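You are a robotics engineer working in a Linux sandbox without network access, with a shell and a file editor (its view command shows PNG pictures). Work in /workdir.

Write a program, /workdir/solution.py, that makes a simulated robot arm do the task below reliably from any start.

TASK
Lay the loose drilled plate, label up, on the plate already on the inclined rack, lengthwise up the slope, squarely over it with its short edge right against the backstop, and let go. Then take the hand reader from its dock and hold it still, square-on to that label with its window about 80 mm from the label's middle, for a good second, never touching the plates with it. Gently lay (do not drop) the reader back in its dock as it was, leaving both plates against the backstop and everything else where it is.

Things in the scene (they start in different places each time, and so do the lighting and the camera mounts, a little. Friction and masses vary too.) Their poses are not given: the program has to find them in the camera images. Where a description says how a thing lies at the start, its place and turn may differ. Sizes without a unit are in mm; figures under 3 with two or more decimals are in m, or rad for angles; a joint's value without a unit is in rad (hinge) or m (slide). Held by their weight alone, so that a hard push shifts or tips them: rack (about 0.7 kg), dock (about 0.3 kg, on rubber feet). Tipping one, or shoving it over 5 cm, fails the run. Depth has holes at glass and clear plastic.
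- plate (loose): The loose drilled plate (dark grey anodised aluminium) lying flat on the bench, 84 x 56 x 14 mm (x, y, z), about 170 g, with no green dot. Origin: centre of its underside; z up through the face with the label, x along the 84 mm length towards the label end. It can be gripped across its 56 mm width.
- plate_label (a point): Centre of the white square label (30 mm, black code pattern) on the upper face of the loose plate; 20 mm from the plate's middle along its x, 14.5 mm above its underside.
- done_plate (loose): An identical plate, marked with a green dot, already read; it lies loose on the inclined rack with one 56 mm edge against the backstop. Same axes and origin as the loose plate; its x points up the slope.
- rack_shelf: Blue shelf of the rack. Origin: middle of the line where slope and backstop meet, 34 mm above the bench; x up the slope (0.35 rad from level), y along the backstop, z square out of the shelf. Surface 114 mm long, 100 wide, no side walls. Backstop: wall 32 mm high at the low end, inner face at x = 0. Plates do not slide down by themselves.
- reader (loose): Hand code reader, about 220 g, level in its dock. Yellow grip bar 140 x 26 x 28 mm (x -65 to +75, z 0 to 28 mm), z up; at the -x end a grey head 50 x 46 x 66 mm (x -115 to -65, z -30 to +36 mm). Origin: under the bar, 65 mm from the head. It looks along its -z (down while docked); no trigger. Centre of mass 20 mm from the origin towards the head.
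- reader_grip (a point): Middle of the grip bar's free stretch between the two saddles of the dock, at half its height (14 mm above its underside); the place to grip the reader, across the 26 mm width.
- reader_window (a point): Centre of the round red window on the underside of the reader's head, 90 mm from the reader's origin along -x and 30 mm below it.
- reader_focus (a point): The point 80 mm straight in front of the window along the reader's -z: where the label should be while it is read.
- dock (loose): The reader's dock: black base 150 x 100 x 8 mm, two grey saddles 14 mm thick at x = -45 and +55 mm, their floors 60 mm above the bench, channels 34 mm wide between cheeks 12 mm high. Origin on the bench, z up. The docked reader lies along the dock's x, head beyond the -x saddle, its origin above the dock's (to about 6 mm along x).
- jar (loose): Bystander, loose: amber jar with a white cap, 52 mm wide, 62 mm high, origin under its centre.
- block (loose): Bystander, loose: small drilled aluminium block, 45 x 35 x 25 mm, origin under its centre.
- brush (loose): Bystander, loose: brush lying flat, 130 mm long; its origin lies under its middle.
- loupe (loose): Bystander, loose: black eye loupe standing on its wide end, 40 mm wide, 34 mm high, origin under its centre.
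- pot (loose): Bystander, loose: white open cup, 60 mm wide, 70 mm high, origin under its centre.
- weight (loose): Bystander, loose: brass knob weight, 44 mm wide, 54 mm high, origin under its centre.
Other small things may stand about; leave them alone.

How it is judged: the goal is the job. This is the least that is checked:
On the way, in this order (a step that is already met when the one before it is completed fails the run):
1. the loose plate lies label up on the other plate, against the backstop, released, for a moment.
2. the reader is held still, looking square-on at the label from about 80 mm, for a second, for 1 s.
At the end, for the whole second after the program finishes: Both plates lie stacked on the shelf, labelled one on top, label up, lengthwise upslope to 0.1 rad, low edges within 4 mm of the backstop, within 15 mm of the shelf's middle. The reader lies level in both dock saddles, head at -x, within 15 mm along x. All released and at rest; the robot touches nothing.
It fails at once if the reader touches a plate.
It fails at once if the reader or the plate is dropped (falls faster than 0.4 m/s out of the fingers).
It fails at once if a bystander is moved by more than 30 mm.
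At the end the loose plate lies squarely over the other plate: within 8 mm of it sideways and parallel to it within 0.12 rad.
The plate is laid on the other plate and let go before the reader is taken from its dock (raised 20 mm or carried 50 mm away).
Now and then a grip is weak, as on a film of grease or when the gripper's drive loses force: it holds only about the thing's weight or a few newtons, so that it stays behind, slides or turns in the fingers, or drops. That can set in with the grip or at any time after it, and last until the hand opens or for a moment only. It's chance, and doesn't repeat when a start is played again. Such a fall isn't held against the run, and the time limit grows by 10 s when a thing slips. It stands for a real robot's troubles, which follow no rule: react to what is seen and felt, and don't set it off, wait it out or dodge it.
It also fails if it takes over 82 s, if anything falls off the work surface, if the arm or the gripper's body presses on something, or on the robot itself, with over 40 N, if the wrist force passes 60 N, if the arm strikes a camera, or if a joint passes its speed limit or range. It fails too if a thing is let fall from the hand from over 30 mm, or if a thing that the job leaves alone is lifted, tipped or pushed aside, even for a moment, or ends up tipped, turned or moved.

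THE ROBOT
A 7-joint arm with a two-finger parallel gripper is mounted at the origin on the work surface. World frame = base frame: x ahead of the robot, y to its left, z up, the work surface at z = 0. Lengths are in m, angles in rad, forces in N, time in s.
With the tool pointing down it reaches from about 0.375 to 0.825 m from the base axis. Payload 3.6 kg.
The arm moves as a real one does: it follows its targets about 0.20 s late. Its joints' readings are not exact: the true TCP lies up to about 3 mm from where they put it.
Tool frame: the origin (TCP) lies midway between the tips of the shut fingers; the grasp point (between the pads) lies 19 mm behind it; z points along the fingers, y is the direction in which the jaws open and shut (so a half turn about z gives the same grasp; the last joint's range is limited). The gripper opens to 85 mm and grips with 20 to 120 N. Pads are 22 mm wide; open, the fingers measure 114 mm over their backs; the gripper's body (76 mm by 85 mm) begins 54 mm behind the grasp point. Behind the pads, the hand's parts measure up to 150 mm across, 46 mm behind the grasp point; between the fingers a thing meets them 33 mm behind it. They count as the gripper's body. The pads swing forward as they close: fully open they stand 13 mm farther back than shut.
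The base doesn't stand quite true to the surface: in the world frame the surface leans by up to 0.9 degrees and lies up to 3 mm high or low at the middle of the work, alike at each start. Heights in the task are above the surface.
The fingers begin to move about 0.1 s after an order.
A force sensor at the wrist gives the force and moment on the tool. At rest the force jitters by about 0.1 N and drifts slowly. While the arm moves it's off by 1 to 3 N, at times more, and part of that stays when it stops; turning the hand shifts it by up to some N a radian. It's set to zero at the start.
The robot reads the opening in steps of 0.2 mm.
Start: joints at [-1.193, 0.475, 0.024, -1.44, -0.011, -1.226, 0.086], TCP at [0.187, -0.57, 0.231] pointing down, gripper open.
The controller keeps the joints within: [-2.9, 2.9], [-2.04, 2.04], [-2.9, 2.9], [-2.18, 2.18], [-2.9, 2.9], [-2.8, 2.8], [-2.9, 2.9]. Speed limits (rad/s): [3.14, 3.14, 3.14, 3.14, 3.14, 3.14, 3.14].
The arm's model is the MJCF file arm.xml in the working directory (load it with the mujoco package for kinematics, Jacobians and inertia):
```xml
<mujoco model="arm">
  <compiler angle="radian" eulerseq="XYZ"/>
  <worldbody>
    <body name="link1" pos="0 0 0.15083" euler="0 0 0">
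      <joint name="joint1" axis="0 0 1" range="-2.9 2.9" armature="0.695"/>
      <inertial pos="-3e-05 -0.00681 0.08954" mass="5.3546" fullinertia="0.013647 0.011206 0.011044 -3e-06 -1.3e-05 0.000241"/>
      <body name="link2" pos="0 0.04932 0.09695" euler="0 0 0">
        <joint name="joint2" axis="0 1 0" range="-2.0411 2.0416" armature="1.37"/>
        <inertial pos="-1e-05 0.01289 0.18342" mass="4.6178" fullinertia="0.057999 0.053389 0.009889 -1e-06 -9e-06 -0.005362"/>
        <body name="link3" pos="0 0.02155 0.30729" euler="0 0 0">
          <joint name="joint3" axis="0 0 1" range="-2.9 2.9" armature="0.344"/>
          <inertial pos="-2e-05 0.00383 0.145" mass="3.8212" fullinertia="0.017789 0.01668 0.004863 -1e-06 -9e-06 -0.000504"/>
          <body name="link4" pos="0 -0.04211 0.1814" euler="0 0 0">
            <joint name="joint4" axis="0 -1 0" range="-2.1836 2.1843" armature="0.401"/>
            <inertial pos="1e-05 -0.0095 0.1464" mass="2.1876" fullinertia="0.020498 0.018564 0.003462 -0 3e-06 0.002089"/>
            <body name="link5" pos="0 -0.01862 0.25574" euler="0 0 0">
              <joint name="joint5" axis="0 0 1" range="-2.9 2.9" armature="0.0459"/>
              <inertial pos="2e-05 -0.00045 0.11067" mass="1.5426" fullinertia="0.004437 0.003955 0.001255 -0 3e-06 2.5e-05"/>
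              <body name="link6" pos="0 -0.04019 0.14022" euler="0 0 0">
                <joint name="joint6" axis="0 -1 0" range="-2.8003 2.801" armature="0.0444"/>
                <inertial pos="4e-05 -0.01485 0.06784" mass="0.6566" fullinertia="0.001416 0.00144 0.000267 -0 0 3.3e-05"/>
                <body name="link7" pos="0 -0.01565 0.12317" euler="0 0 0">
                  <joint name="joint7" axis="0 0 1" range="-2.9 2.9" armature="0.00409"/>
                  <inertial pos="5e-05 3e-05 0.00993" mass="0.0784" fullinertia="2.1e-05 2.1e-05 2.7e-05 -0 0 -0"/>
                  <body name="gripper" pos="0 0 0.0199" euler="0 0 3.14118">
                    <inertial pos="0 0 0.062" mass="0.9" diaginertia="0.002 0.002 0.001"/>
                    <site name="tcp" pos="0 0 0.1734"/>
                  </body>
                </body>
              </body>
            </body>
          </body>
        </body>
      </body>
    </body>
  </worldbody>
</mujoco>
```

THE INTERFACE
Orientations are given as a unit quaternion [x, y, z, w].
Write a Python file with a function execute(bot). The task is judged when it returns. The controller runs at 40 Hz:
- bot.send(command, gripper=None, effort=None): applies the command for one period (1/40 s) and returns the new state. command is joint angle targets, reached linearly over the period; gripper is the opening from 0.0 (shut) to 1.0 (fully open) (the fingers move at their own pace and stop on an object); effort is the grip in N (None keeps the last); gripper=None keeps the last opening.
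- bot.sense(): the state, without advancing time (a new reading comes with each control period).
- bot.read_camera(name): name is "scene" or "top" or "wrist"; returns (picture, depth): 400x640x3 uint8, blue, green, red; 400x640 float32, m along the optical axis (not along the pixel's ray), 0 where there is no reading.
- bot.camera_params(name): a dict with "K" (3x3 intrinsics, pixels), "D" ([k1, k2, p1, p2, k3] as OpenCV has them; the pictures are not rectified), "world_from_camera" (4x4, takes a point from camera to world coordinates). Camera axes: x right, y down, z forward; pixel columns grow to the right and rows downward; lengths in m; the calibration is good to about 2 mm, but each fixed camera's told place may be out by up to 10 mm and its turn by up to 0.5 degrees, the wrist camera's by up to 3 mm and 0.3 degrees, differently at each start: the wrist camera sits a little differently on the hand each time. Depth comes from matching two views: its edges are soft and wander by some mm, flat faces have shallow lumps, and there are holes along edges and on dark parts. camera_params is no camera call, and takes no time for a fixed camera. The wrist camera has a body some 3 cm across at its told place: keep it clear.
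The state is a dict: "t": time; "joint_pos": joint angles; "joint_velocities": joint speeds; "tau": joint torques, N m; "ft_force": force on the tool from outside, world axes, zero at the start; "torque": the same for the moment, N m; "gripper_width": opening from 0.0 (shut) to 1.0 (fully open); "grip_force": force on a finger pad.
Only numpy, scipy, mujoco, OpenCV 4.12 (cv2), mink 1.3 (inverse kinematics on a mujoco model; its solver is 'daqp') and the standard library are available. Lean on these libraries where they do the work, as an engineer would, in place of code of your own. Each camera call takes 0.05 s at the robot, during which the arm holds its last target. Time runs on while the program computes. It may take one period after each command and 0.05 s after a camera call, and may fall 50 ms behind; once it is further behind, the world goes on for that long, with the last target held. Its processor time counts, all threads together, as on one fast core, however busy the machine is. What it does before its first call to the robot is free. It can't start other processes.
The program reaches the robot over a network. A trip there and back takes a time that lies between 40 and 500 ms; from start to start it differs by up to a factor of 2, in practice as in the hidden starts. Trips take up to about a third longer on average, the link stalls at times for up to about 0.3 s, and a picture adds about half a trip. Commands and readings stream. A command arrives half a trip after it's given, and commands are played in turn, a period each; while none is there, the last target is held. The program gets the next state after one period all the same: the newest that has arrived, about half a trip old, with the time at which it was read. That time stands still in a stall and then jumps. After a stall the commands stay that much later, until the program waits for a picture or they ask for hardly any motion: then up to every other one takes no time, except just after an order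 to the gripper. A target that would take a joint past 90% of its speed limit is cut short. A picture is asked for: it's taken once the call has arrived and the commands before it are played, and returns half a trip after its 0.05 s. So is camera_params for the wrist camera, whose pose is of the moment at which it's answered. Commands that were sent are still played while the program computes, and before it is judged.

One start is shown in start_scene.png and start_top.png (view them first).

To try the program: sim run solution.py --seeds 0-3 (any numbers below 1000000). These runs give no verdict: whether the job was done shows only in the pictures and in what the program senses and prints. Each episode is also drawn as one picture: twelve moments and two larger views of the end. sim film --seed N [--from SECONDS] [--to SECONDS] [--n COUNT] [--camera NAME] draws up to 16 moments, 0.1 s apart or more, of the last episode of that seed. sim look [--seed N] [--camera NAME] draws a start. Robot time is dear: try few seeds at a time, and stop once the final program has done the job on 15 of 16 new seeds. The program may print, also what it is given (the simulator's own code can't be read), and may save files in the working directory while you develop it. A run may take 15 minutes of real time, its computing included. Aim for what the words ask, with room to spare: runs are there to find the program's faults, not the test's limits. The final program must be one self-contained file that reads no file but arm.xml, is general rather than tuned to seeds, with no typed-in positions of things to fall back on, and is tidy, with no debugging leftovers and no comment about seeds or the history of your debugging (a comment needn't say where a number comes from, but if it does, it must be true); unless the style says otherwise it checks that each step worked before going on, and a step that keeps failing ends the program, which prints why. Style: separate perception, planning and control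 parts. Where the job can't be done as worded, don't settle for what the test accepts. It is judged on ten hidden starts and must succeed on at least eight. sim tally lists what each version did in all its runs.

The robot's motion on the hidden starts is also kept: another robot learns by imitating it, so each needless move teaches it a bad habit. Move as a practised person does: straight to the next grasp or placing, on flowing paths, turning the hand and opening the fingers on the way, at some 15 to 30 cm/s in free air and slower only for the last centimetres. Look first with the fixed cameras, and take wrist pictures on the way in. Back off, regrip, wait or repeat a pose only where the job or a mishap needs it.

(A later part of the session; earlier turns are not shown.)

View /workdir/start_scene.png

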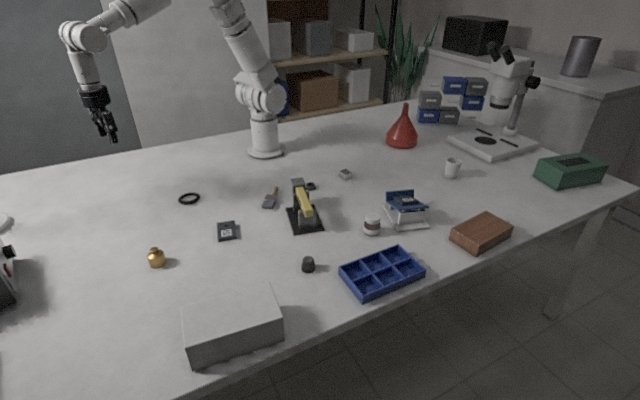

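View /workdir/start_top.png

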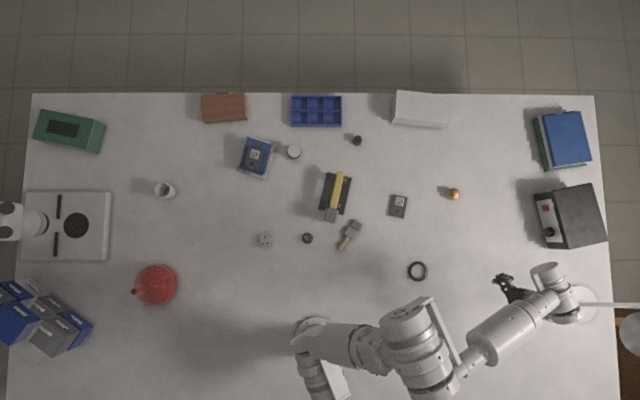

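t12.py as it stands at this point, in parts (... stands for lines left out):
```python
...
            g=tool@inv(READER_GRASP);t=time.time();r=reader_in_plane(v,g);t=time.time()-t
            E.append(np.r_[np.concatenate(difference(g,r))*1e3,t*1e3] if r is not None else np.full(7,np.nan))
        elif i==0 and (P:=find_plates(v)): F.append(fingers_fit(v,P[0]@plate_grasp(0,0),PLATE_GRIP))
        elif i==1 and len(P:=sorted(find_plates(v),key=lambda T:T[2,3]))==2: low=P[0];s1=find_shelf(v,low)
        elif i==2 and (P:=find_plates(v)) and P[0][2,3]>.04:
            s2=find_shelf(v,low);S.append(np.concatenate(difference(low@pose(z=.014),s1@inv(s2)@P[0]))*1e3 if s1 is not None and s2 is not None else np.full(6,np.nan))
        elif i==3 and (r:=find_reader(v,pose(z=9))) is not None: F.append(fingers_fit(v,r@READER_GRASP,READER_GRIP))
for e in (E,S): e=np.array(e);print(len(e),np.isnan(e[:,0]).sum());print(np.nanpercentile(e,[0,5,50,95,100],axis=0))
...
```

```bash
cd /workdir; python - <<'E'
s=open('solution.py').read()
def rep(a,b):
    global s
    assert s.count(a)==1,(s.count(a),a)
    s=s.replace(a,b)
i=s.index("def find_shelf(");j=s.index("def find_dock(")
s=s[:i]+'''def backstop_offset(view, lower_plate):
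    """How far upslope of a plate's assumed low edge the backstop is, judged by the shelf's upper end."""
    guess = lower_plate @ pose(x=(SHELF_SIZE[0] - PLATE_LENGTH) / 2)
    shelf = fit_slab(view.points[view.valid], guess, SHELF_SIZE)
    offset = np.inf if shelf is None else local(guess, shelf[:3, 3])[0]
    return offset if abs(offset) < 0.005 else 0.0


'''+s[j:]
rep('''        found, shelf_now = find_loose_plate(view, stack), find_shelf(view, self.lower_plate)
        if not any(T is None for T in (found, shelf, shelf_now)):
            found = shelf @ inv(shelf_now) @ found  # judged against the shelf, whatever the arm's play
        self.check_laid(plate, found, stack, (0.0025, 0.005, 0.003), 0.05)
''','''        wanted = stack @ pose(x=backstop_offset(view, self.lower_plate))
        self.check_laid(plate, find_loose_plate(view, stack), wanted, (0.003, 0.005, 0.003), 0.05)
''')
rep('''        view = self.see_both_plates()
        self.lay_plate(find_shelf(view, self.lower_plate))
''','''        self.see_both_plates()
        self.lay_plate()
''')
rep("        self.lower_plate = lower\n        return view\n","        self.lower_plate = lower\n")
rep("def lay_plate(self, shelf):","def lay_plate(self):")
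rep('''            self.brake(rest_of_path, 10, opening)
''','''            self.brake(rest_of_path, 10, opening)
            self.open(opening)
''')
rep("    except GiveUp as reason:","    except (GiveUp, Mishap) as reason:")
open('solution.py','w').write(s)
t=open('t12.py').read().replace("s1=find_shelf(v,low)","0").replace("s2=find_shelf(v,low);S.append(np.concatenate(difference(low@pose(z=.014),s1@inv(s2)@P[0]))*1e3 if s1 is not None and s2 is not None else np.full(6,np.nan))","b=backstop_offset(v,low);S.append([b*1e3 or np.nan,(local(low,P[0][:3,3])[0]-b)*1e3])")
open('t12.py','w').write(t)
E
python t12.py; cat solution.py | sed -n '1,480p'
```

```bash
cd /workdir; sed -n '480,830p' solution.py
```

```bash
cd /workdir; sed -n '830,1200p' solution.py
```

```text
85 0
[[  -1.1   -0.    -1.3   -0.  -667.9   -0.    25.1]
 [  -0.8   -0.    -1.2   -0.  -539.4   -0.    25.5]
 [  -0.    -0.    -0.1    0.     8.3    0.    26.3]
 [   5.6    0.     0.5    0.    13.4    0.    27.3]
 [   7.1    0.     0.7    0.    14.5    0.    28.1]]
26 3
[[ -4.6 -32.9]
 [ -2.    0.2]
 [ -0.8   0.6]
 [  0.2  17.2]
 [  0.8 121.3]]
52 52
"""Stack the loose plate on the rack, read its label with the hand reader, dock the reader.

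Parts: geometry, perception (pictures to poses), planning (poses to paths),
control (paths to joint targets, with guards) and the job that ties them together.
Poses are 4x4 matrices in the world frame; lengths are in m, angles in rad.
"""
from dataclasses import dataclass
from itertools import product
from typing import Callable

import cv2
import mink
import mujoco
import numpy as np
from scipy.spatial import cKDTree
from scipy.spatial.distance import cdist
from scipy.spatial.transform import Rotation
from scipy.stats import theilslopes

cv2.setNumThreads(1)

PERIOD = 0.025
FULL_OPENING = 0.085

PLATE_LENGTH, PLATE_WIDTH, PLATE_THICKNESS = 0.084, 0.056, 0.014
LABEL_SIDE = 0.030
LABEL_CENTRE = (0.020, 0.0, 0.0145)
SHELF_SIZE = (0.114, 0.100, 0.0)
SHELF_SLOPE, SHELF_HEIGHT = 0.35, 0.034
BAR_WIDTH, BAR_HEIGHT, BAR_TAIL, BAR_NECK = 0.026, 0.028, 0.075, -0.065
HEAD_TOP, HEAD_BOTTOM = 0.036, -0.030
READER_FOCUS = (-0.090, 0.0, -0.110)
DOCK_BASE = (0.150, 0.100, 0.008)
SADDLE_HEIGHT = 0.060


class Mishap(Exception):
    """A step did not work and may be tried again."""


class Lost(Mishap):
    """The held thing has left the fingers."""

    def __init__(self, place):
        super().__init__("it slipped out of the fingers")
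        self.place = place


class WeakGrip(Mishap):
    """The pad force has fallen away."""

    def __init__(self, at_lift_off):
        super().__init__("the grip went slack")
        self.at_lift_off = at_lift_off


class GiveUp(Exception):
    """The job cannot go on."""


# ------------------------------------------------------------------ geometry

def pose(x=0.0, y=0.0, z=0.0, yaw=0.0, rise=0.0):
    """A frame turned by yaw about z, its x axis then raised by rise."""
    T = np.eye(4)
    T[:3, :3] = Rotation.from_euler("ZY", [yaw, -rise]).as_matrix()
    T[:3, 3] = x, y, z
    return T


def pose_from_axes(origin, x_axis, z_axis):
    z = unit(z_axis)
    x = unit(x_axis - z * (x_axis @ z))
    T = np.eye(4)
    T[:3] = np.column_stack([x, np.cross(z, x), z, origin])
    return T


def shifted(T, offset):
    """T moved by an offset given in world axes."""
    return pose(*offset) @ T


def unit(v):
    return v / np.linalg.norm(v)


def wrap(angle):
    return (angle + np.pi) % (2 * np.pi) - np.pi


def transform(T, points):
    return np.asarray(points) @ T[:3, :3].T + T[:3, 3]


def local(T, points):
    return (np.asarray(points) - T[:3, 3]) @ T[:3, :3]


def difference(A, B):
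    """B seen from A: its offset and its rotation vector."""
    return local(A, B[:3, 3]), Rotation.from_matrix(A[:3, :3].T @ B[:3, :3]).as_rotvec()


def distance(A, B):
    return np.linalg.norm(A[:3, 3] - B[:3, 3])


def describe(offset, turn):
    return f"{np.round(offset * 1000, 1)} mm, {np.round(turn, 3)} rad"


inv = np.linalg.inv
UP = np.array([0.0, 0.0, 1.0])
FINGERS_DOWN = np.diag([1.0, -1.0, -1.0, 1.0])


# ---------------------------------------------------------------- perception

class Lens:
    def __init__(self, params):
        self.K, self.D = np.asarray(params["K"]), np.asarray(params["D"])
        pixels = np.dstack(np.meshgrid(np.arange(640.0), np.arange(400.0))).astype(np.float32)
        flat = cv2.undistortPoints(pixels.reshape(-1, 1, 2), self.K, self.D).reshape(400, 640, 2)
        self.rays = np.dstack([flat, np.ones((400, 640), np.float32)])


class View:
    """One picture with its depth, placed in the world."""

    def __init__(self, lens, camera, image, depth):
        self.lens, self.camera, self.image, self.depth = lens, camera, image, depth
        self.valid = depth > 0
        self.grey = cv2.cvtColor(image, cv2.COLOR_BGR2GRAY)
        self.points = cv2.transform(lens.rays * depth[..., None], camera[:3])

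    def pixels(self, points):
        seen = local(self.camera, points.reshape(-1, 3))
        uv = cv2.projectPoints(seen, np.zeros(3), np.zeros(3), self.lens.K, self.lens.D)[0]
        return uv.reshape(points.shape[:-1] + (2,)).astype(np.float32)

    def sample(self, channel, points, mode=cv2.INTER_NEAREST):
        """Values of an image-shaped array where a 2D grid of world points appears."""
        return cv2.remap(channel, self.pixels(points), None, mode)

    def surface(self, T, xs, ys, z):
        """Where the depth finds a surface, in the frame T, when aimed at a grid at height z."""
        grid = transform(T, np.dstack([*np.meshgrid(xs, ys), np.full((len(ys), len(xs)), z)]))
        return local(T, self.sample(self.points, grid)[self.sample(self.depth, grid) > 0])

    def on_plane(self, u, v, origin, normal):
        """Where the rays of some pixels meet a plane."""
        rays, eye = self.lens.rays[v, u] @ self.camera[:3, :3].T, self.camera[:3, 3]
        return eye + rays * (((origin - eye) @ normal) / (rays @ normal))[:, None]


def fit_plane(points, towards, bands=(0.003, 0.0015)):
    """Point and normal of the plane through most of the points, facing a given place."""
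    inliers = points = np.asarray(points, float)
    for band in (*bands, 0.0):
        centre = inliers.mean(0)
        normal = np.linalg.eigh(np.cov(inliers.T))[1][:, 0]
        gaps = (points - centre) @ normal
        gaps = np.abs(gaps - np.median(gaps))
        inliers = points[gaps <= max(band, np.median(gaps))]
    return centre, normal * np.sign(normal @ (towards - centre))


def blobs(mask, least):
    """The connected parts of a mask with at least so many pixels, largest first."""
    _, labels, stats, _ = cv2.connectedComponentsWithStats(mask.astype(np.uint8))
    areas = stats[1:, cv2.CC_STAT_AREA]
    return [labels == i + 1 for i in np.argsort(-areas) if areas[i] >= least]


def morph(mask, operation, size):
    return cv2.morphologyEx(mask.astype(np.uint8), operation, np.ones((size, size), np.uint8)) > 0


def rectangle(xy):
    """Centre, length, width and heading of the tightest rectangle round some points."""
    centre, (a, b), angle = cv2.minAreaRect((xy * 1000).astype(np.float32))
    return np.array(centre) / 1000, max(a, b) / 1000, min(a, b) / 1000, np.radians(angle + 90 * (b > a))


class Survey:
    """Rough poses and obstacle heights from a fixed camera."""

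    def __init__(self, view):
        self.points = P = view.points
        radius = np.hypot(P[..., 0], P[..., 1])
        self.area = view.valid & (radius > 0.3) & (radius < 0.88) & (P[..., 0] > 0.1)
        centre, normal = fit_plane(P[self.area & (np.abs(P[..., 2]) < 0.03)][::7],
                                   view.camera[:3, 3], (0.008, 0.004))
        self.height = (P - centre.astype(np.float32)) @ normal.astype(np.float32)
        bench_colour = np.median(view.image[self.between(-0.004, 0.004)][::7], axis=0)
        self.blue, self.green, self.red = cv2.split(view.image / bench_colour.astype(np.float32))

    def between(self, low, high):
        return self.area & (self.height > low) & (self.height < high)

    def obstacles(self, plate):
        """x, y and height of everything that stands on the bench, but for the loose plate."""
        standing = morph(self.between(0.012, 0.13), cv2.MORPH_OPEN, 3) & self.between(0.012, 0.13)
        points = np.column_stack([self.points[standing][:, :2], self.height[standing]])
        return points[np.any(np.abs(local(plate, points)) > [0.055, 0.040, 0.025], axis=1)]

    def plate(self):
        """The low patch that is most like a plate in size and has a lighter end, where the label is."""
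        found = []
        for lowest in (0.007, 0.010):
            for blob in blobs(morph(self.between(lowest, 0.022), cv2.MORPH_OPEN, 3), 100):
                xy, shade = self.points[blob][:, :2], self.green[blob]
                centre, length, width, yaw = rectangle(xy)
                misfit = abs(length - PLATE_LENGTH) + abs(width - PLATE_WIDTH)
                if misfit > 0.035:
                    continue
                to_label = LABEL_CENTRE[0] * np.array([np.cos(yaw), np.sin(yaw)])
                ahead, behind = (shade[np.argsort(np.linalg.norm(xy - spot, axis=1))[:40]].mean()
                                 for spot in (centre + to_label, centre - to_label))
                if max(ahead, behind) > 1.1 * min(ahead, behind):
                    found.append((misfit, pose(*centre, 0.0, yaw + np.pi * (behind > ahead))))
            if found:
                return min(found, key=lambda item: item[0])[1]
        return None

    def shelf(self):
        """The raised patch that is sized and sloped like the shelf; its blue parts it from close neighbours."""
        raised = self.between(0.028, 0.095)
        for blueness in (0.0, 1.1, 1.3):
            mask = morph(raised & (self.blue >= blueness * self.red), cv2.MORPH_CLOSE, 3)
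            for blob in blobs(mask, 150):
                points = self.points[blob & raised]
                centre, length, width, yaw = rectangle(points[:, :2])
                lean = fit_plane(points, points[0] + UP, (0.01,))[1][:2] @ [np.cos(yaw), np.sin(yaw)]
                if 0.07 < abs(lean) < 0.45 and 0.088 < width < 0.122 and 0.112 < length < 0.152:
                    upslope = yaw + np.pi * (lean > 0)
                    return pose(*centre, SHELF_HEIGHT, upslope) @ pose(x=-0.046, rise=SHELF_SLOPE)
        return None

    def docked_reader(self):
        """The patch at the height of the reader's back that is sized like it; the wide end is the head."""
        for blob in blobs(self.between(0.078, 0.115), 100):
            xy = self.points[blob][:, :2]
            centre, length, width, _ = rectangle(xy)
            if abs(length - 0.188) < 0.02 and 0.03 < width < 0.065:
                axis = np.linalg.eigh(np.cov(xy.T))[1][:, 1]
                axis *= np.sign(axis @ (centre - xy.mean(0)))
                return pose(*(centre + 0.020 * axis), SADDLE_HEIGHT, np.arctan2(axis[1], axis[0]))
        return self.reader()

    def reader(self):
        """The long raised yellow patch, wherever it lies; the head is what sticks out at one end."""
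        yellow = np.minimum(self.green, self.red) > 1.25 * self.blue
        for blob in blobs(self.between(0.015, 0.13) & yellow, 60):
            top = np.percentile(self.height[blob], 70)
            xy = self.points[blob & (self.height > top - 0.012)][:, :2]
            centre, length, width, _ = rectangle(xy)
            if not 0.11 < length < 0.17 or width > 0.05:
                continue
            axis = np.linalg.eigh(np.cov(xy.T))[1][:, 1]
            near = self.points[self.between(top - 0.01, top + 0.05)][:, :2] - centre
            along = near[np.abs(near @ [-axis[1], axis[0]]) < 0.025] @ axis
            if np.sum(np.abs(along - 0.095) < 0.02) > np.sum(np.abs(along + 0.095) < 0.02):
                axis = -axis
            origin = centre - axis * (BAR_TAIL + BAR_NECK) / 2
            return pose(*origin, top - BAR_HEIGHT, np.arctan2(axis[1], axis[0]))
        return None


def mount_error(view, tool):
    """How far the wrist camera misplaces things, in tool axes, judged by the fully open pads."""
    x, y, z = local(tool, view.points[view.valid & (view.depth < 0.17)]).T
    pads = (z < 0) & (z > -0.045) & (np.abs(y) > 0.030) & (np.abs(y) < 0.052)
    readings = []
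    for pad in (pads & (y < 0), pads & (y > 0)):
        inner = pad & (np.abs(x) < 0.006) & (z < -0.02)
        front = pad & (x > 0.005)
        flank = front & (np.abs(y) > 0.045) & (z < -0.02)
        if min(inner.sum(), flank.sum()) < 30:
            return np.zeros(3)
        readings.append([np.median(x[flank]), np.median(y[inner]), np.percentile(z[front], 98)])
    pad_corner = [0.0105, 0.0, -0.016]  # as soft-edged depth shows it
    return np.clip(np.mean(readings, axis=0) - pad_corner, -0.004, 0.004)


def label_squares(view):
    """Rough frames, up to quarter turns, of the light squares of a label's size."""
    light = cv2.adaptiveThreshold(cv2.GaussianBlur(view.grey, (3, 3), 0), 255,
                                  cv2.ADAPTIVE_THRESH_MEAN_C, cv2.THRESH_BINARY, 31, -8)
    contours, tree = cv2.findContours(light, cv2.RETR_CCOMP, cv2.CHAIN_APPROX_NONE)
    for i, contour in enumerate(contours):
        if len(contour) < 60 or tree[0, i, 2] < 0:
            continue
        hull = cv2.convexHull(contour)
        corners = cv2.approxPolyDP(hull, 0.04 * cv2.arcLength(hull, True), True)
        if len(corners) != 4 or cv2.contourArea(contour) < 0.85 * cv2.contourArea(hull):
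            continue
        inside = (cv2.fillConvexPoly(np.zeros_like(light), hull, 1) > 0) & view.valid
        if inside.sum() < 100:
            continue
        centre, normal = fit_plane(view.points[inside], view.camera[:3, 3])
        outline = view.on_plane(contour[:, 0, 0], contour[:, 0, 1], centre, normal)
        plane = pose_from_axes(centre, outline[0] - centre, normal)
        middle, length, width, yaw = rectangle(local(plane, outline)[:, :2])
        if LABEL_SIDE - 0.004 < width <= length < LABEL_SIDE + 0.004:
            yield plane @ pose(*middle, yaw=yaw)


def centre_on_label(view, label):
    """Slide and turn a label frame in its plane until it fits the four white-to-dark edges."""
    along = np.linspace(-0.012, 0.012, 13)
    outward = LABEL_SIDE / 2 + np.linspace(-0.002, 0.002, 17)
    grid = np.dstack([*np.meshgrid(outward, along), np.zeros((len(along), len(outward)))])
    grey = view.grey.astype(np.float32)
    shift, turn = np.zeros(3), 0.0
    for quarter in range(4):
        side = pose(yaw=quarter * np.pi / 2)
        fall = -np.diff(view.sample(grey, transform(label @ side, grid), cv2.INTER_LINEAR), axis=1)
        weight = np.maximum(fall, 1e-3) ** 2
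        edge = weight @ ((outward[1:] + outward[:-1]) / 2) / weight.sum(1)
        slope, offset = np.polyfit(along, edge, 1)
        shift += side[:3, 0] * offset / 2
        turn -= slope / 4
    return label @ pose(*shift, yaw=turn)


def find_plates(view):
    """Poses of the plates whose label is in full view."""
    xs, ys = np.linspace(-0.037, 0.037, 30), np.linspace(-0.023, 0.023, 20)
    from_label = inv(pose(*LABEL_CENTRE))

    def top_face(plate):
        points = view.surface(plate, xs, ys, PLATE_THICKNESS)
        return points, points[:, 2] - PLATE_THICKNESS

    def support(plate):
        rise = top_face(plate)[1]
        return np.sum(np.abs(rise) < 0.003) - 2 * np.sum(rise < -0.006)

    plates = []
    for square in label_squares(view):
        plate = max((square @ pose(yaw=k * np.pi / 2) @ from_label for k in range(4)), key=support)
        if support(plate) < 0.2 * len(xs) * len(ys):
            continue
        points, rise = top_face(plate)
        on_label = (np.abs(points[:, :2] - LABEL_CENTRE[:2]) < LABEL_SIDE / 2).all(1)
        points[on_label, 2] -= LABEL_CENTRE[2] - PLATE_THICKNESS
        centre, normal = fit_plane(transform(plate, points[np.abs(rise) < 0.003]), view.camera[:3, 3])
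        middle = transform(plate, LABEL_CENTRE)
        middle += normal * ((centre - middle) @ normal + LABEL_CENTRE[2] - PLATE_THICKNESS)
        label = pose_from_axes(middle, plate[:3, 0], normal)
        plates.append(centre_on_label(view, centre_on_label(view, label)) @ from_label)
    return plates


def fit_slab(points, guess, size):
    """Slide and turn a slab's frame in its plane until it fits the sides and the +x end of its top."""
    length, width, thickness = size
    x, y, z = local(guess, points).T
    top = (np.abs(x) < length / 2 + 0.025) & (np.abs(y) < width / 2 + 0.025) & (np.abs(z - thickness) < 0.003)
    x, y, middles = x[top], y[top], []
    for station in np.arange(-length / 2, length / 2, 0.005):
        ys = y[np.abs(x - station) < 0.0025]
        if len(ys) > 30 and abs(np.ptp(edges := np.percentile(ys, [1, 99])) - width) < 0.005:
            middles.append((edges.mean(), station))
    if len(middles) < 5:
        return None
    slope, offset = theilslopes(*np.transpose(middles), method="joint")[:2]
    end = np.percentile((x + slope * (y - offset))[np.abs(y - offset - slope * x) < 0.4 * width], 99.5)
    return guess @ pose(y=offset, yaw=np.arctan(slope)) @ pose(x=end - length / 2)


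def plate_by_shape(view, expected):
    """A plate close to where it is expected, from depth alone: for when glare hides its label."""
    plate = expected
    for half_width in (0.008, 0.02):
        points = view.surface(plate, LABEL_CENTRE[0] + np.linspace(-0.013, 0.013, 15),
                              np.linspace(-half_width, half_width, 15), PLATE_THICKNESS)
        points = points[np.abs(points[:, 2] - PLATE_THICKNESS) < 0.007]
        if len(points) < 100:
            return None
        centre, normal = fit_plane(transform(plate, points), view.camera[:3, 3])
        origin = plate[:3, 3] + normal * ((centre - plate[:3, 3]) @ normal - PLATE_THICKNESS)
        plate = fit_slab(view.points[view.valid], pose_from_axes(origin, plate[:3, 0], normal),
                         (PLATE_LENGTH, PLATE_WIDTH, PLATE_THICKNESS))
        if plate is None:
            return None
    return plate


def plate_near(view, plates, expected, radius):
    near = [T for T in plates if distance(T, expected) < radius]
    return near[0] if near else plate_by_shape(view, expected)


def has_green_dot(view, plate):
    xs, ys = np.linspace(-0.040, 0.0, 21), np.linspace(-0.024, 0.024, 25)
    grid = np.dstack([*np.meshgrid(xs, ys), np.full((len(ys), len(xs)), PLATE_THICKNESS)])
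    blue, green, red = cv2.split(view.sample(view.image, transform(plate, grid)).astype(float))
    return np.sum(green > np.maximum(blue, red) + 8) >= 4


def find_loose_plate(view, expected):
    plates = [T for T in find_plates(view) if not has_green_dot(view, T)]
    return plate_near(view, sorted(plates, key=lambda T: distance(T, expected)), expected, np.inf)


def yellow(view, saturation):
    hsv = cv2.cvtColor(cv2.GaussianBlur(view.image, (3, 3), 0), cv2.COLOR_BGR2HSV)
    return morph(cv2.inRange(hsv, (18, saturation, 40), (38, 255, 255)), cv2.MORPH_OPEN, 3)


def find_reader(view, expected):
    """Pose of the reader from the face of its yellow bar that is turned to the camera.

    The head tells the two ends apart; if it is out of view, the bar has to be about where expected.
    """
    for blob in blobs(yellow(view, saturation=65), 800):
        core = view.points[morph(blob, cv2.MORPH_ERODE, 9) & view.valid][::3]
        if len(core) < 100:
            continue
        centre, normal = fit_plane(core, view.camera[:3, 3], (0.004, 0.002, 0.0015))
        face = pose_from_axes(centre, np.linalg.eigh(np.cov(core.T))[1][:, 2], normal)
        points = local(face, view.points[blob & view.valid])
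        middle, length, width, yaw = rectangle(points[np.abs(points[:, 2]) < 0.004, :2])
        if length < 0.055 or abs(width - BAR_WIDTH) > 0.007:
            continue
        face = face @ pose(*middle, yaw=yaw)
        alignment = face[:3, 0] @ expected[:3, 0]
        heads = []
        for side in (1, -1):
            rise = view.surface(face, side * (length / 2 + np.linspace(0.008, 0.04, 8)),
                                np.linspace(-0.015, 0.015, 8), HEAD_TOP - BAR_HEIGHT)[:, 2]
            heads.append(np.sum((rise > 0.003) & (rise < 0.035)))
        if length > 0.125 and max(heads) >= 10:
            backwards = heads[0] > heads[1]
        elif abs(alignment) > 0.5 and abs(local(expected, face[:3, 3])[1]) < 0.02:
            backwards = alignment < 0
        else:
            continue
        face = face @ pose(yaw=np.pi * backwards)
        return centre_on_bar(view, blob, face, length) @ pose(-BAR_TAIL, 0.0, -BAR_HEIGHT)
    return None


def is_upright(view, reader):
    """Whether the face taken for the bar's top is its top: only then is the head low and narrow."""
    xs = np.linspace(-0.105, -0.075, 8)
    crown = view.surface(reader, xs, np.linspace(-0.015, 0.015, 8), HEAD_TOP)[:, 2]
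    beside = view.surface(reader, xs, [-0.036, -0.032, 0.032, 0.036], HEAD_TOP)[:, 2]
    on_its_back = np.sum(np.abs(crown - BAR_HEIGHT + HEAD_BOTTOM) < 0.005) >= 16
    on_its_side = np.sum(np.abs(beside - HEAD_TOP) < 0.006) >= 6
    return not (on_its_back or on_its_side)


def centre_on_bar(view, blob, face, length):
    """Fit a frame on the bar's face to its colour outline, and move it to the tail end."""
    v, u = np.nonzero(blob)
    outline = local(face, view.on_plane(u, v, face[:3, 3], face[:3, 2]))
    solid = local(face, view.points[v, u])
    outline = outline[~view.valid[v, u] | (solid[:, 2] > -0.006)]
    stations = np.linspace(max(-length / 2 + 0.012, length / 2 - 0.12), length / 2 - 0.012, 12)
    slices = [(x, outline[np.abs(outline[:, 0] - x) < 0.003, 1]) for x in stations]
    middles = np.array([(x, np.percentile(ys, [2, 98]).mean()) for x, ys in slices if len(ys)])
    slope, offset = np.polyfit(*middles.T, 1)
    return face @ pose(y=offset, yaw=slope) @ pose(x=np.percentile(outline[:, 0], 99.7))


def reader_in_plane(view, guess):
    """Pose of a reader that can only have slid and pitched from a guess, from the line of its back."""
    middle = guess @ pose(z=BAR_HEIGHT / 2)
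    x, y, z = local(middle, view.points[view.valid & yellow(view, saturation=25)]).T
    strip = (np.abs(y) < 0.008) & (np.hypot(x, z) < 0.115)
    cells = np.unique(np.round(x[strip] * 1000) + 1j * np.round(z[strip] * 1000)) / 1000
    if len(cells) < 40:
        return None

    def best_line(pitch):
        turned = cells * np.exp(-1j * pitch)
```

```text
        turned = cells * np.exp(-1j * pitch)
        levels = np.arange(-0.03, 0.045, 0.001)
        lengths = [len(np.unique(np.round(turned.real[np.abs(turned.imag - level) < 0.0015] * 500)))
                   for level in levels]
        return max(lengths), pitch, levels[np.argmax(lengths)]

    _, pitch, level = max(best_line(pitch) for pitch in np.arange(-0.9, 0.9, 0.05))
    for band in (0.004, 0.002):
        turned = cells * np.exp(-1j * pitch)
        back = turned[np.abs(turned.imag - level) < band]
        if len(back) < 40 or np.ptp(back.real) < 0.05:
            return None
        slope, level = np.polyfit(back.real, back.imag, 1)
        pitch += slope
    turned = (x[strip] + 1j * z[strip]) * np.exp(-1j * pitch)
    tail = np.percentile(turned.real[np.abs(turned.imag - level + 0.003) < 0.005], 99)
    return middle @ pose(rise=pitch) @ pose(tail - BAR_TAIL, 0.0, level - BAR_HEIGHT)


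def fingers_fit(view, tool, grip):
    """Whether the depth shows nothing where the open fingers are to go."""
    x, y, z = local(tool, view.points[view.valid]).T
    beside = (np.abs(y) > grip.width / 2 + 0.006) & (np.abs(y) < grip.opening / 2 + 0.018)
    return np.sum(beside & (np.abs(x) < 0.016) & (z < -0.005) & (z > -0.045)) < 40


def backstop_offset(view, lower_plate):
    """How far upslope of a plate's assumed low edge the backstop is, judged by the shelf's upper end."""
    guess = lower_plate @ pose(x=(SHELF_SIZE[0] - PLATE_LENGTH) / 2)
    shelf = fit_slab(view.points[view.valid], guess, SHELF_SIZE)
    offset = np.inf if shelf is None else local(guess, shelf[:3, 3])[0]
    return offset if abs(offset) < 0.005 else 0.0


def find_dock(view, guess):
    return fit_slab(view.points[view.valid & (view.grey < np.median(view.grey))], guess, DOCK_BASE)


class Eyes:
    """Takes the pictures and keeps the wrist camera's place on the hand."""

    def __init__(self, bot, arm):
        self.bot, self.arm = bot, arm
        self.top = bot.camera_params("top")
        self.top_lens = Lens(self.top)
        wrist = bot.camera_params("wrist")
        self.wrist_lens = Lens(wrist)
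        self.mount = inv(arm.tool()) @ wrist["world_from_camera"]
        self.mount[:3, 3] -= mount_error(self.wrist(), arm.tool())

    def survey(self):
        return Survey(View(self.top_lens, np.asarray(self.top["world_from_camera"]),
                           *self.bot.read_camera("top")))

    def wrist(self):
        image, depth = self.bot.read_camera("wrist")
        self.arm.refresh()
        return View(self.wrist_lens, self.arm.tool() @ self.mount, image, depth)


# ------------------------------------------------------------------ planning

TRAVEL, APPROACH, CAREFUL = 0.28, 0.16, 0.05  # m/s
BRAKING = 0.45  # m/s^2, soft enough not to throw the base joint across its play
TURN_RATE, JOINT_RATE = 1.3, 1.5  # rad/s
INNER_REACH = 0.44


@dataclass(frozen=True)
class Grip:
    """How a thing is held, and the room that the hand then needs."""
    width: float
    opening: float
    effort: float
    lead_in: float  # length of the straight way in and out
    radius: float  # of hand and thing, round the TCP
    hang: float  # of the thing, below the TCP
    stations: tuple = ()  # other places along the thing where it can be gripped


EMPTY_HAND = Grip(0.0, 0.0, 0.0, 0.0, radius=0.085, hang=0.0)
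PLATE_GRIP = Grip(PLATE_WIDTH, 0.072, 50.0, 0.030, radius=0.085, hang=0.010, stations=(0.018, -0.018))
READER_GRIP = Grip(BAR_WIDTH, 0.052, 70.0, 0.050, radius=0.130, hang=0.030, stations=(0.012, 0.026, -0.018))

# The pads cover the reader's grip point and reach from there towards its centre of mass.
READER_GRASP = pose(-0.005, 0.0, BAR_HEIGHT / 2 - 0.019) @ FINGERS_DOWN
PLATE_LOOK = pose(z=0.090)
READER_LOOK = pose(z=0.100)
DOCK_LOOK = pose(z=0.050)


def hand_outline(opening):
    """Points on the undersides of the fingers, the knuckles, the body and the camera, in the tool frame."""
    def sheet(x0, x1, y0, y1, behind):
        xs, ys = np.linspace(x0, x1, 4), np.linspace(y0, y1, 4)
        return [(x, side * y, -behind) for x in xs for y in ys for side in (-1, 1)]

    back = opening / 2 + 0.0145
    return np.array(sheet(-0.012, 0.012, opening / 2, back, 0.004)
                    + sheet(-0.016, 0.016, back, back + 0.022, 0.050)
                    + sheet(-0.038, 0.038, 0.0, 0.043, 0.073)
                    + sheet(0.065, 0.100, 0.0, 0.018, 0.125))


def plate_grasp(lean, shift):
    """The tool in the plate's frame, leaning towards the label, the pads just clear of the underside."""
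    pad_setback, pad_half_width, gap = 0.0035, 0.011, 0.0025
    return pose(shift, 0.0, gap - pad_setback + pad_half_width * np.sin(lean), rise=-lean) @ FINGERS_DOWN


def stack_look(grasp):
    """Where to hold the plate, from the lower one, so that the lower label shows past its end."""
    return pose(-0.022 + min(grasp[0, 3], 0.0), 0.0, PLATE_THICKNESS + 0.100)


def to_vector(T, near_yaw=None):
    """A tool pose as position, tilt and yaw; by default the yaw that leaves the last joint in range."""
    R = (T @ FINGERS_DOWN)[:3, :3]
    axis = np.cross([0.0, 0.0, 1.0], R[:, 2])
    tilt = axis / np.sinc(np.arccos(np.clip(R[2, 2], -1, 1)) / np.pi)
    level = Rotation.from_rotvec(-tilt).as_matrix() @ R
    if near_yaw is None:
        near_yaw = np.arctan2(T[1, 3], T[0, 3])
    return np.r_[T[:3, 3], tilt[:2], near_yaw + wrap(np.arctan2(level[1, 0], level[0, 0]) - near_yaw)]


def from_vector(v):
    T = np.eye(4)
    T[:3, :3] = (Rotation.from_rotvec([v[3], v[4], 0]) * Rotation.from_rotvec([0, 0, v[5]])).as_matrix()
    T[:3, 3] = v[:3]
    return T @ FINGERS_DOWN


class Kinematics:
    def __init__(self):
        model = mujoco.MjModel.from_xml_path("arm.xml")
        self.range = model.jnt_range[:, 1]
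        self.configuration = mink.Configuration(model)
        self.reach = mink.FrameTask("tcp", "site", position_cost=1.0, orientation_cost=0.3)
        self.elbow_up = mink.PostureTask(model, cost=0.002 * np.array([0, 0, 1, 0, 1, 0, 0]))
        self.elbow_up.set_target(np.zeros(7))
        self.limits = [mink.ConfigurationLimit(model, min_distance_from_limits=0.04)]

    def forward(self, q):
        self.configuration.update(q)
        return self.configuration.get_transform_frame_to_world("tcp", "site").as_matrix()

    def inverse(self, T, q, steps=3):
        """Joints near q that reach T. The elbow swings back upright only while the hand travels."""
        self.elbow_up.gain = min(1.0, distance(self.forward(q), T) / (TRAVEL * PERIOD))
        self.reach.set_target(mink.SE3.from_matrix(T))
        for _ in range(steps):
            velocity = mink.solve_ik(self.configuration, [self.reach, self.elbow_up], PERIOD, "daqp",
                                     damping=1e-4, limits=self.limits)
            self.configuration.integrate_inplace(velocity, PERIOD)
        return self.configuration.q.copy()

    def is_comfortable(self, T):
        """Whether the arm reaches T with its elbow neither folded up nor stretched out."""
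        v = to_vector(T)
        heading = np.arctan2(v[1], v[0])
        seed = np.array([heading, 0.5, 0.0, -1.5, 0.0, -1.1, np.clip(heading - v[5], -2.7, 2.7)])
        q = self.inverse(T, seed, 10)
        return distance(self.forward(q), T) < 0.001 and 0.3 < -q[3] < self.range[3] - 0.10


def choose_plate_grasp(kinematics, plate, lower_plate, obstacles):
    """The plainest grasp that clears the plate's neighbours and lets the arm lay it on the lower one."""
    near = obstacles[np.linalg.norm(obstacles[:, :2] - plate[:2, 3], axis=1) < 0.17]
    outline = hand_outline(PLATE_GRIP.opening)

    def room(grasp):
        hand = transform(plate @ grasp, outline)
        above = np.maximum(hand[:, 2:] - near[:, 2], 0)
        return np.hypot(cdist(hand[:, :2], near[:, :2]), above).min(initial=1.0)

    def can_lay(grasp):
        return all(kinematics.is_comfortable(lower_plate @ T @ grasp)
                   for T in (pose(z=PLATE_THICKNESS), stack_look(grasp)))

    options = sorted(product((0.0, 0.1, 0.2, 0.3, 0.45), (0.0, 0.018, -0.018)),
                     key=lambda option: option[0] + 12 * abs(option[1]))
    tight = []
    for grasp in (plate_grasp(*option) for option in options):
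        if can_lay(grasp):
            if room(grasp) > 0.006:
                return grasp
            tight.append(grasp)
    if not tight:
        raise GiveUp("the arm cannot lay the plate on the rack")
    return max(tight, key=room)


class Path:
    """A chain of straight legs of the tool, played as one flowing motion."""

    BLEND = 0.45  # s

    def __init__(self, start):
        self.knots, self.times = [start], [0.0]

    def add(self, v, speed):
        last = self.knots[-1]
        swing = wrap(np.arctan2(v[1], v[0]) - np.arctan2(last[1], last[0]))
        turn = max(abs(v[5] - last[5] - swing), 2 * np.linalg.norm(v[3:5] - last[3:5]))
        self.times.append(self.times[-1] + max(np.linalg.norm(v[:3] - last[:3]) / speed,
                                               turn / TURN_RATE, 1e-4))
        self.knots.append(v)
        return self

    def to(self, T, speed):
        return self.add(to_vector(T, self.knots[-1][5]), speed)

    def back(self, offset, speed=APPROACH):
        """Move by an offset in world axes without turning."""
        return self.add(self.knots[-1] + np.r_[offset, 0, 0, 0], speed)

    def travel(self, T, obstacles, grip, margin=0.035):
        """The shortest way to T that passes over the obstacles and round the robot's base."""
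        start, goal = self.knots[-1], to_vector(T)
        share = np.linspace(0, 1, 30)
        line = start + share[:, None] * (goal - start)
        radius = np.hypot(line[:, 0], line[:, 1])
        line[:, :2] *= np.maximum(1, min(INNER_REACH, radius[0], radius[-1]) / radius)[:, None]
        nearby = cKDTree(obstacles[:, :2]).query_ball_point(line[:, :2], grip.radius)
        floor = np.array([obstacles[i, 2].max(initial=0.0) for i in nearby]) + grip.hang + margin
        line[:, 2] = taut_over(np.maximum(line[:, 2], floor))
        route = np.vstack([start, line, goal])
        length = np.cumsum(np.r_[0, np.linalg.norm(np.diff(route[:, :3], axis=0), axis=1) + 1e-9])
        stations = np.union1d(length[1:], np.linspace(0, length[-1], 60)[1:])
        for station, v in zip(stations, interpolate(stations, length, route)):
            self.add(v, min(TRAVEL, np.sqrt(2 * BRAKING * (length[-1] - station + 0.004))))
        return self

    def joints(self, kinematics, q):
        """Joint angles for each period, from q on, with the corners and the changes of speed rounded off."""
        times, dt = np.linspace(0, self.times[-1], int(self.times[-1] / 0.05) + 2, retstep=True)
        route = [q]
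        for vector in interpolate(times[1:], self.times, self.knots):
            target = from_vector(vector)
            route.append(kinematics.inverse(target, route[-1]))
            if distance(kinematics.forward(route[-1]), target) > 0.02:
                raise GiveUp(f"the arm cannot reach {np.round(vector[:3], 3)}")
        times[1:] = np.cumsum(np.maximum(dt, np.abs(np.diff(route, axis=0)).max(1) / JOINT_RATE))
        window = np.hanning(int(self.BLEND / PERIOD) + 2)[1:-1]
        steps = int(np.ceil(times[-1] / PERIOD))
        ticks = np.arange(2 - len(window), steps + len(window)) * times[-1] / steps
        return np.column_stack([np.convolve(column, window / window.sum(), "valid")
                                for column in interpolate(ticks, times, route).T])


def interpolate(at, places, rows):
    return np.column_stack([np.interp(at, places, column) for column in np.transpose(rows)])


def taut_over(heights):
    """The heights of a string pulled tight over a profile."""
    posts = []
    for i, h in enumerate(heights):
        while len(posts) > 1 and h > np.polyval(np.polyfit(posts[-2:], heights[posts[-2:]], 1), i):
            posts.pop()
        posts.append(i)
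    return np.interp(np.arange(len(heights)), posts, heights[posts])


# ------------------------------------------------------------------- control

class Arm:
    """Streams joint targets, and watches the wrist force and the grip meanwhile."""

    LEAD = 0.09  # s by which the targets run ahead, against the arm's lag
    BUMP, TOUCH = 18.0, 1.0  # N

    def __init__(self, bot, kinematics):
        self.bot, self.kinematics = bot, kinematics
        self.state = bot.sense()
        self.stale = 0  # periods without a new reading
        self.slack = 0  # readings in a row with a weak grip
        self.q = np.array(self.state["joint_pos"])
        self.yaw = to_vector(self.tool())[5]  # of the target, counted through whole turns
        self.forces = [np.array(self.state["ft_force"])]
        self.free_force = self.force()  # the reading when the hand last rested in the air
        self.holding = None
        self.gripped_at = None  # the tool's pose at the grip, until the thing has been carried off

    def refresh(self):
        self.state = self.bot.sense()

    def tool(self):
        return self.kinematics.forward(self.state["joint_pos"])

    def target(self):
        return self.kinematics.forward(self.q)

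    def width(self):
        return self.state["gripper_width"] * FULL_OPENING

    def force(self, periods=2):
        return np.mean(self.forces[-periods:], axis=0)

    def is_lifting_off(self):
        return self.gripped_at is not None and distance(self.gripped_at, self.tool()) < 0.010

    def path(self):
        return Path(to_vector(self.target(), self.yaw))

    def send(self, q, opening=None, effort=None):
        limit = self.kinematics.range - 0.02
        target = np.clip(q + (q - self.q) * self.LEAD / PERIOD, -limit, limit)
        before, self.q = self.state["t"], q
        self.yaw = to_vector(self.target(), self.yaw)[5]
        self.state = self.bot.send(target, None if opening is None else opening / FULL_OPENING, effort)
        self.stale = 0 if self.state["t"] > before else self.stale + 1
        if not self.stale:
            self.forces.append(np.array(self.state["ft_force"]))
            weak = self.holding is not None and self.state["grip_force"] < 0.55 * self.holding.effort
            self.slack = self.slack + 1 if weak else 0

    def rest_at(self, q):
        """Pull the target back to where a contact was felt, which takes the pressure off it."""
        self.q = np.array(q)
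        self.send(self.q)

    def brake(self, rest_of_path, periods, opening=None):
        if len(rest_of_path):
            slowing = np.cumsum(np.linspace(1, 0, periods)) - 1
            for q in interpolate(slowing, np.arange(len(rest_of_path)), rest_of_path):
                self.send(q, opening)
        self.send(self.q, opening)
        self.settle()

    def check_grip(self, rest_of_path=()):
        if self.holding is not None and self.width() < self.holding.width - 0.006:
            opening, self.holding, place = self.holding.opening, None, self.tool()
            self.brake(rest_of_path, 10, opening)
            self.open(opening)
            raise Lost(place)

    def move(self, path, opening=None, bump=BUMP, stop_if_slack=False):
        """Follow a path; the fingers take a new opening once its first leg is behind.

        A weak grip stops the move during lift-off, and later if asked and if it lasts.
        """
        samples = path.joints(self.kinematics, self.q)
        clear = min(int((path.times[1] + Path.BLEND) / PERIOD), len(samples) - 1)
        for i, q in enumerate(samples):
            self.send(q, opening if i == clear else None)
            self.check_grip(samples[i + 1:])
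            if self.slack and (self.is_lifting_off() or stop_if_slack and self.slack > 8):
                early = self.is_lifting_off()
                self.brake(samples[i + 1:], 4 if early else 10)
```

```text
                self.brake(samples[i + 1:], 4 if early else 10)
                raise WeakGrip(early)
            if i > Path.BLEND / PERIOD and np.linalg.norm(self.force() - self.free_force) > bump:
                self.rest_at(self.state["joint_pos"])
                raise Mishap("the hand met something on its way")
        self.gripped_at = None
        self.settle()
        self.free_force = self.force(4)

    def settle(self, joint_speed=0.025, periods=2):
        """Hold the target until the arm has caught up with it and is calm."""
        target, calm = self.target(), 0
        for _ in range(60):
            self.send(self.q)
            self.check_grip()
            if not self.stale:
                slow = np.abs(self.state["joint_velocities"]).max() < joint_speed
                calm = calm + 1 if slow and distance(target, self.tool()) < 0.005 else 0
                if calm == periods:
                    return

    def wait(self, seconds):
        for _ in range(round(seconds / PERIOD)):
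            self.send(self.q)
            self.check_grip()

    def touch(self, direction, expected, beyond):
        """Creep along a direction, slowest where contact is expected; True once something pushes back."""
        start, before = self.target(), self.force(3)

        def joints_at(progress):
            return self.kinematics.inverse(shifted(start, direction * progress), self.q)

        progress, patience = 0.0, 16
        while patience:
            if self.stale <= 2:
                gap = max(0.0, abs(expected - progress) - 0.001)
                progress = min(expected + beyond, progress + min(0.003 + 6.0 * gap, 0.012) * PERIOD)
                patience -= progress == expected + beyond
            self.send(joints_at(progress))
            self.check_grip()
            if (before - self.force()) @ direction > self.TOUCH:
                self.rest_at(joints_at((self.tool() - start)[:3, 3] @ direction))
                return True
        return False

    def close(self, grip):
        self.send(self.q, 0.0, grip.effort)
        widths = []
        for _ in range(60):
            self.send(self.q)
            if not self.stale:
                widths.append(self.width())
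                stopped = len(widths) >= 3 and np.ptp(widths[-3:]) < 0.001 and self.state["grip_force"] > 3
                if stopped or widths[-1] < grip.width - 0.008:
                    break
        found = self.width()
        if abs(found - grip.width) > 0.005:
            self.open(grip.opening)
            raise Mishap(f"the fingers closed to {found * 1000:.0f} mm")
        self.holding, self.gripped_at = grip, self.tool()

    def open(self, opening):
        self.holding = None
        self.send(self.q, opening)
        for _ in range(60):
            self.send(self.q)
            if self.width() > opening - 0.004:
                return
        raise GiveUp("the fingers do not open")


# ------------------------------------------------------------------- the job

@dataclass
class Thing:
    """What is known of the plate or the reader, and how it is found and taken."""
    name: str
    pose: np.ndarray
    grip: Grip
    grasp: np.ndarray  # the tool in the thing's frame
    look: np.ndarray  # from the grasp to where the wrist picture is taken
    find: Callable  # in a wrist view, given where it is expected
    find_from_above: Callable  # in a survey
    first_pose: np.ndarray = None
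    in_hand: np.ndarray = None  # the thing in the tool's frame
    lost_at: np.ndarray = None  # where to search, while its pose is in doubt

    def tool_for(self, T):
        """The tool pose that brings the held thing to T."""
        return T @ inv(self.in_hand)


class Job:
    TRIES = 4

    def __init__(self, bot, kinematics):
        self.arm = Arm(bot, kinematics)
        self.eyes = Eyes(bot, self.arm)
        for _ in range(self.TRIES):
            survey = self.eyes.survey()
            plate, shelf, reader = survey.plate(), survey.shelf(), survey.docked_reader()
            if not any(T is None for T in (plate, shelf, reader)):
                break
        else:
            raise GiveUp("the top camera does not show plate, rack and reader")
        self.obstacles = survey.obstacles(plate)
        self.lower_plate = shelf @ pose(x=PLATE_LENGTH / 2)
        grasp = choose_plate_grasp(kinematics, plate, self.lower_plate, self.obstacles)
        self.plate = Thing("plate", plate, PLATE_GRIP, grasp, PLATE_LOOK, find_loose_plate, Survey.plate)
        self.reader = Thing("reader", reader, READER_GRIP, READER_GRASP, READER_LOOK, find_reader, Survey.reader)
        self.seat = None  # where the reader belongs
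        self.along_dock = 0.0  # how far from the dock's middle it lay
        self.exit = np.zeros(3)  # the straight way out from where the hand is
        self.label_read = False

    def report(self, text):
        print(f"{self.arm.state['t']:5.1f} s  {text}")

    def run(self):
        self.insist(self.plate, self.stack_plate)
        self.insist(self.reader, self.use_reader)
        self.arm.move(self.arm.path().back(self.exit * 1.5))
        self.report("done")

    def insist(self, thing, step):
        for _ in range(self.TRIES):
            try:
                return step()
            except Mishap as mishap:
                self.report(f"{thing.name}: {mishap}")
                if isinstance(mishap, Lost):
                    thing.lost_at = mishap.place
        raise GiveUp(f"{self.TRIES} tries with the {thing.name} have failed")

    # Moves shared by both things

    def go(self, tool, opening=None, stop_if_slack=False):
        """Leave the present place straight, then travel to a pose."""
        path = self.arm.path().back(self.exit)
        path.travel(tool, self.obstacles, self.arm.holding or EMPTY_HAND)
        self.exit = np.zeros(3)
        self.arm.move(path, opening, stop_if_slack=stop_if_slack)

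    def carry(self, thing, T, stop_if_slack=False):
        """Bring the held thing to a pose; False if it stopped on the way with a weak grip."""
        arm = self.arm
        try:
            self.go(thing.tool_for(T), stop_if_slack=stop_if_slack)
        except WeakGrip as weak:
            if not weak.at_lift_off:
                return False
            self.exit = thing.pose[:3, 2] * thing.grip.lead_in
            arm.touch(-thing.pose[:3, 2], distance(arm.gripped_at, arm.tool()), 0.001)
            arm.open(thing.grip.opening)
            thing.lost_at = thing.pose
            raise
        return True

    def sight(self, thing):
        """Bring the hand over a thing and measure its pose; returns the view."""
        in_doubt = thing.lost_at is not None
        if in_doubt:
            view = self.search(thing)
            offset, turn = difference(thing.pose @ thing.grasp, self.arm.tool())
            in_line = np.hypot(*offset[:2]) < 0.006 and np.linalg.norm(turn) < 0.1
            if view is not None and in_line and offset[2] > -thing.grip.lead_in:
                return view
        self.go(thing.pose @ thing.look @ thing.grasp, thing.grip.opening)
        view = self.eyes.wrist()
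        found = thing.find(view, thing.pose)
        if found is None:
            thing.lost_at = thing.pose
            raise Mishap("it is not in view")
        thing.pose = found
        if in_doubt:
            self.adapt_grasp(thing, view)
        return view

    def search(self, thing):
        """Look from where the hand is, then from high over the mishap, then with the top camera."""
        x, y = thing.lost_at[:2, 3]
        thing.lost_at = None
        view = self.eyes.wrist()
        found = thing.find(view, thing.pose)
        if found is None:
            self.go(pose(x, y, 0.22, self.arm.yaw) @ FINGERS_DOWN, FULL_OPENING)
            view, found = None, thing.find(self.eyes.wrist(), thing.pose)
        if found is None:
            heading = np.arctan2(y, x)
            aside = pose(yaw=heading - np.copysign(0.8, heading)) @ pose(INNER_REACH, 0.0, 0.25)
            self.go(aside @ FINGERS_DOWN)
            found = thing.find_from_above(self.eyes.survey())
        if found is None:
            raise GiveUp(f"the {thing.name} is nowhere to be seen right side up")
        thing.pose = found
        return view

    def adapt_grasp(self, thing, view):
        """A fallen thing may lie against something: move the grasp along it until the fingers fit."""
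        if thing.pose[2, 2] < np.cos(0.9):
            raise GiveUp(f"the {thing.name} stands too steeply to be gripped")
        for x in (thing.grasp[0, 3], *thing.grip.stations):
            grasp = shifted(thing.grasp, (x - thing.grasp[0, 3], 0.0, 0.0))
            if fingers_fit(view, thing.pose @ grasp, thing.grip):
                thing.grasp = grasp
                return
        raise GiveUp(f"there is no room for the fingers round the {thing.name}")

    def take(self, thing):
        """Close in on a thing along its own z axis and grip it."""
        grip, path = thing.grip, self.arm.path()
        height = local(thing.pose, self.arm.tool()[:3, 3])[2] - thing.grasp[2, 3]
        for level in (grip.lead_in, 0.008):
            if height > level:
                path.to(thing.pose @ pose(z=level) @ thing.grasp, APPROACH)
        self.exit = thing.pose[:3, 2] * grip.lead_in
        self.arm.move(path.to(thing.pose @ thing.grasp, CAREFUL))
        self.arm.close(grip)
        thing.in_hand = inv(thing.grasp)

    def let_go(self, thing):
        """Open the fingers and take a picture of the result."""
        self.arm.open(thing.grip.opening)
        self.arm.settle(periods=1)
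        return self.eyes.wrist()

    def check_laid(self, thing, found, wanted, most_offset, most_turn):
        thing.lost_at = wanted
        if found is None:
            raise Mishap("it is not where it was laid")
        thing.pose = found
        offset, turn = difference(wanted, found)
        self.report(f"{thing.name} laid, off by {describe(offset, turn)}")
        if np.any(np.abs(offset) > most_offset) or np.any(np.abs(turn) > most_turn):
            raise Mishap("it does not lie as it should")
        thing.lost_at = None

    # The plate

    def stack_plate(self):
        plate = self.plate
        if self.arm.holding is None:
            rough = plate.pose
            self.sight(plate)
            if plate.first_pose is None:
                plate.first_pose = plate.pose
                self.correct_survey(plate.pose[:3, 3] - rough[:3, 3])
            elif plate.pose[2, 3] < PLATE_THICKNESS and distance(plate.pose, plate.first_pose) > 0.01:
                plate.grasp = choose_plate_grasp(self.arm.kinematics, plate.pose, self.lower_plate, self.obstacles)
            self.take(plate)
        self.carry(plate, self.lower_plate @ stack_look(plate.grasp))
        self.see_both_plates()
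        self.lay_plate()

    def correct_survey(self, error):
        """What the top camera got wrong about the plate it got wrong about the rest as well."""
        if np.linalg.norm(error) < 0.035:
            self.lower_plate = shifted(self.lower_plate, error)
            self.reader.pose = shifted(self.reader.pose, error)
            self.obstacles += error

    def see_both_plates(self):
        """Measure the held plate and the lower one in one picture, so that the camera's errors cancel."""
        plate, view, tool = self.plate, self.eyes.wrist(), self.arm.tool()
        self.arm.check_grip()
        plates = find_plates(view)
        held = plate_near(view, plates, tool @ plate.in_hand, 0.05)
        if held is None:
            self.put_plate_back(height=0.7 * PLATE_LENGTH)
            raise Mishap("it hangs out of view in the fingers")
        plate.in_hand = inv(tool) @ held
        if np.linalg.norm(difference(inv(plate.grasp), plate.in_hand)[1]) > 0.35:
            self.put_plate_back(height=0.012)
            raise Mishap("it turned in the fingers")
        lower = plate_near(view, plates, self.lower_plate, 0.04)
        if lower is None:
            self.lower_plate = self.lower_plate @ pose(x=-0.008)
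            raise Mishap("the lower plate is not in view")
        self.lower_plate = lower

    def put_plate_back(self, height):
        """Feel the plate down from a height onto where it came from, to grip it afresh."""
        plate = self.plate
        self.go(plate.tool_for(plate.first_pose @ pose(z=height)))
        self.arm.touch(-UP, height, 0.003)
        self.arm.open(plate.grip.opening)
        plate.lost_at, self.exit = plate.first_pose, UP * plate.grip.lead_in

    def lay_plate(self):
        """Come down just short of the backstop, feel for it, then feel for the lower plate."""
        arm, plate = self.arm, self.plate
        stack = self.lower_plate @ pose(z=PLATE_THICKNESS)
        upslope, normal = stack[:3, 0], stack[:3, 2]
        gap, air = 0.0025, 0.002
        arm.move(arm.path().to(plate.tool_for(stack @ pose(0.009, 0.0, 0.035)), APPROACH)
                 .to(plate.tool_for(stack @ pose(0.005, 0.0, 0.012)), APPROACH)
                 .to(plate.tool_for(stack @ pose(gap, 0.0, air)), CAREFUL))
        self.exit = normal * plate.grip.lead_in
        arm.wait(0.1)
        felt_backstop = arm.touch(-upslope, gap, 0.0025)
        felt_plate = arm.touch(-normal, air, 0.003)
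        self.report(f"backstop felt: {felt_backstop}, lower plate felt: {felt_plate}")
        view = self.let_go(plate)
        wanted = stack @ pose(x=backstop_offset(view, self.lower_plate))
        self.check_laid(plate, find_loose_plate(view, stack), wanted, (0.003, 0.005, 0.003), 0.05)

    # The reader

    def use_reader(self):
        reader = self.reader
        if self.arm.holding is None:
            view = self.sight(reader)
            if not is_upright(view, reader.pose):
                raise GiveUp("the reader lies on its side or back")
            if self.seat is None:
                self.seat = reader.pose = pose_from_axes(reader.pose[:3, 3], reader.pose[:3, 0], UP)
                dock = find_dock(view, self.seat @ pose(z=-SADDLE_HEIGHT))
                self.along_dock = 0.0 if dock is None else local(dock, self.seat[:3, 3])[0]
            self.take(reader)
        if not self.label_read:
            self.read_label()
        self.dock_reader()
        if not self.label_read:
            reader.lost_at = reader.pose
            raise Mishap("the grip was too slack to hold it still")

    def see_reader_in_hand(self):
        """Measure how the reader sits between the jaws, which leave it free to slide and to pitch."""
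        view, tool = self.eyes.wrist(), self.arm.tool()
        self.arm.check_grip()
        found = reader_in_plane(view, tool @ inv(self.reader.grasp))
        if found is None:
            raise Mishap("its bar is not in view")
        self.reader.in_hand = inv(tool) @ found
        return view

    def read_label(self):
        """Hold the reader on the label for a good second, seen to be on it before and after."""
        arm, reader = self.arm, self.reader
        aim = self.plate.pose @ pose(*LABEL_CENTRE) @ inv(pose(*READER_FOCUS))

        def miss():
            self.see_reader_in_hand()
            return difference(aim @ pose(*READER_FOCUS), arm.tool() @ reader.in_hand @ pose(*READER_FOCUS))

        def is_small(offset, turn):
            return np.linalg.norm(offset) < 0.007 and np.linalg.norm(turn) < 0.04

        if not self.carry(reader, aim, stop_if_slack=True):
            return
        for _ in range(self.TRIES):
            if is_small(*miss()):
                arm.settle(joint_speed=0.012, periods=4)
                arm.wait(1.0)
                if is_small(*(after := miss())):
                    self.report(f"label read, focus off by {describe(*after)}")
                    self.label_read = True
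                    return
            if arm.slack:
                return
            arm.move(arm.path().to(reader.tool_for(aim), APPROACH))
        raise Mishap("it does not stay on the label")

    def dock_reader(self):
        """Lower the reader into the middle of the channels, as far along the dock as it lay."""
        arm, reader, air = self.arm, self.reader, 0.003
        self.carry(reader, self.seat @ DOCK_LOOK)
        dock = find_dock(self.see_reader_in_hand(), self.seat @ pose(z=-SADDLE_HEIGHT))
        if dock is not None:
            (x, y, _), turn = difference(self.seat, dock @ pose(x=self.along_dock))
```

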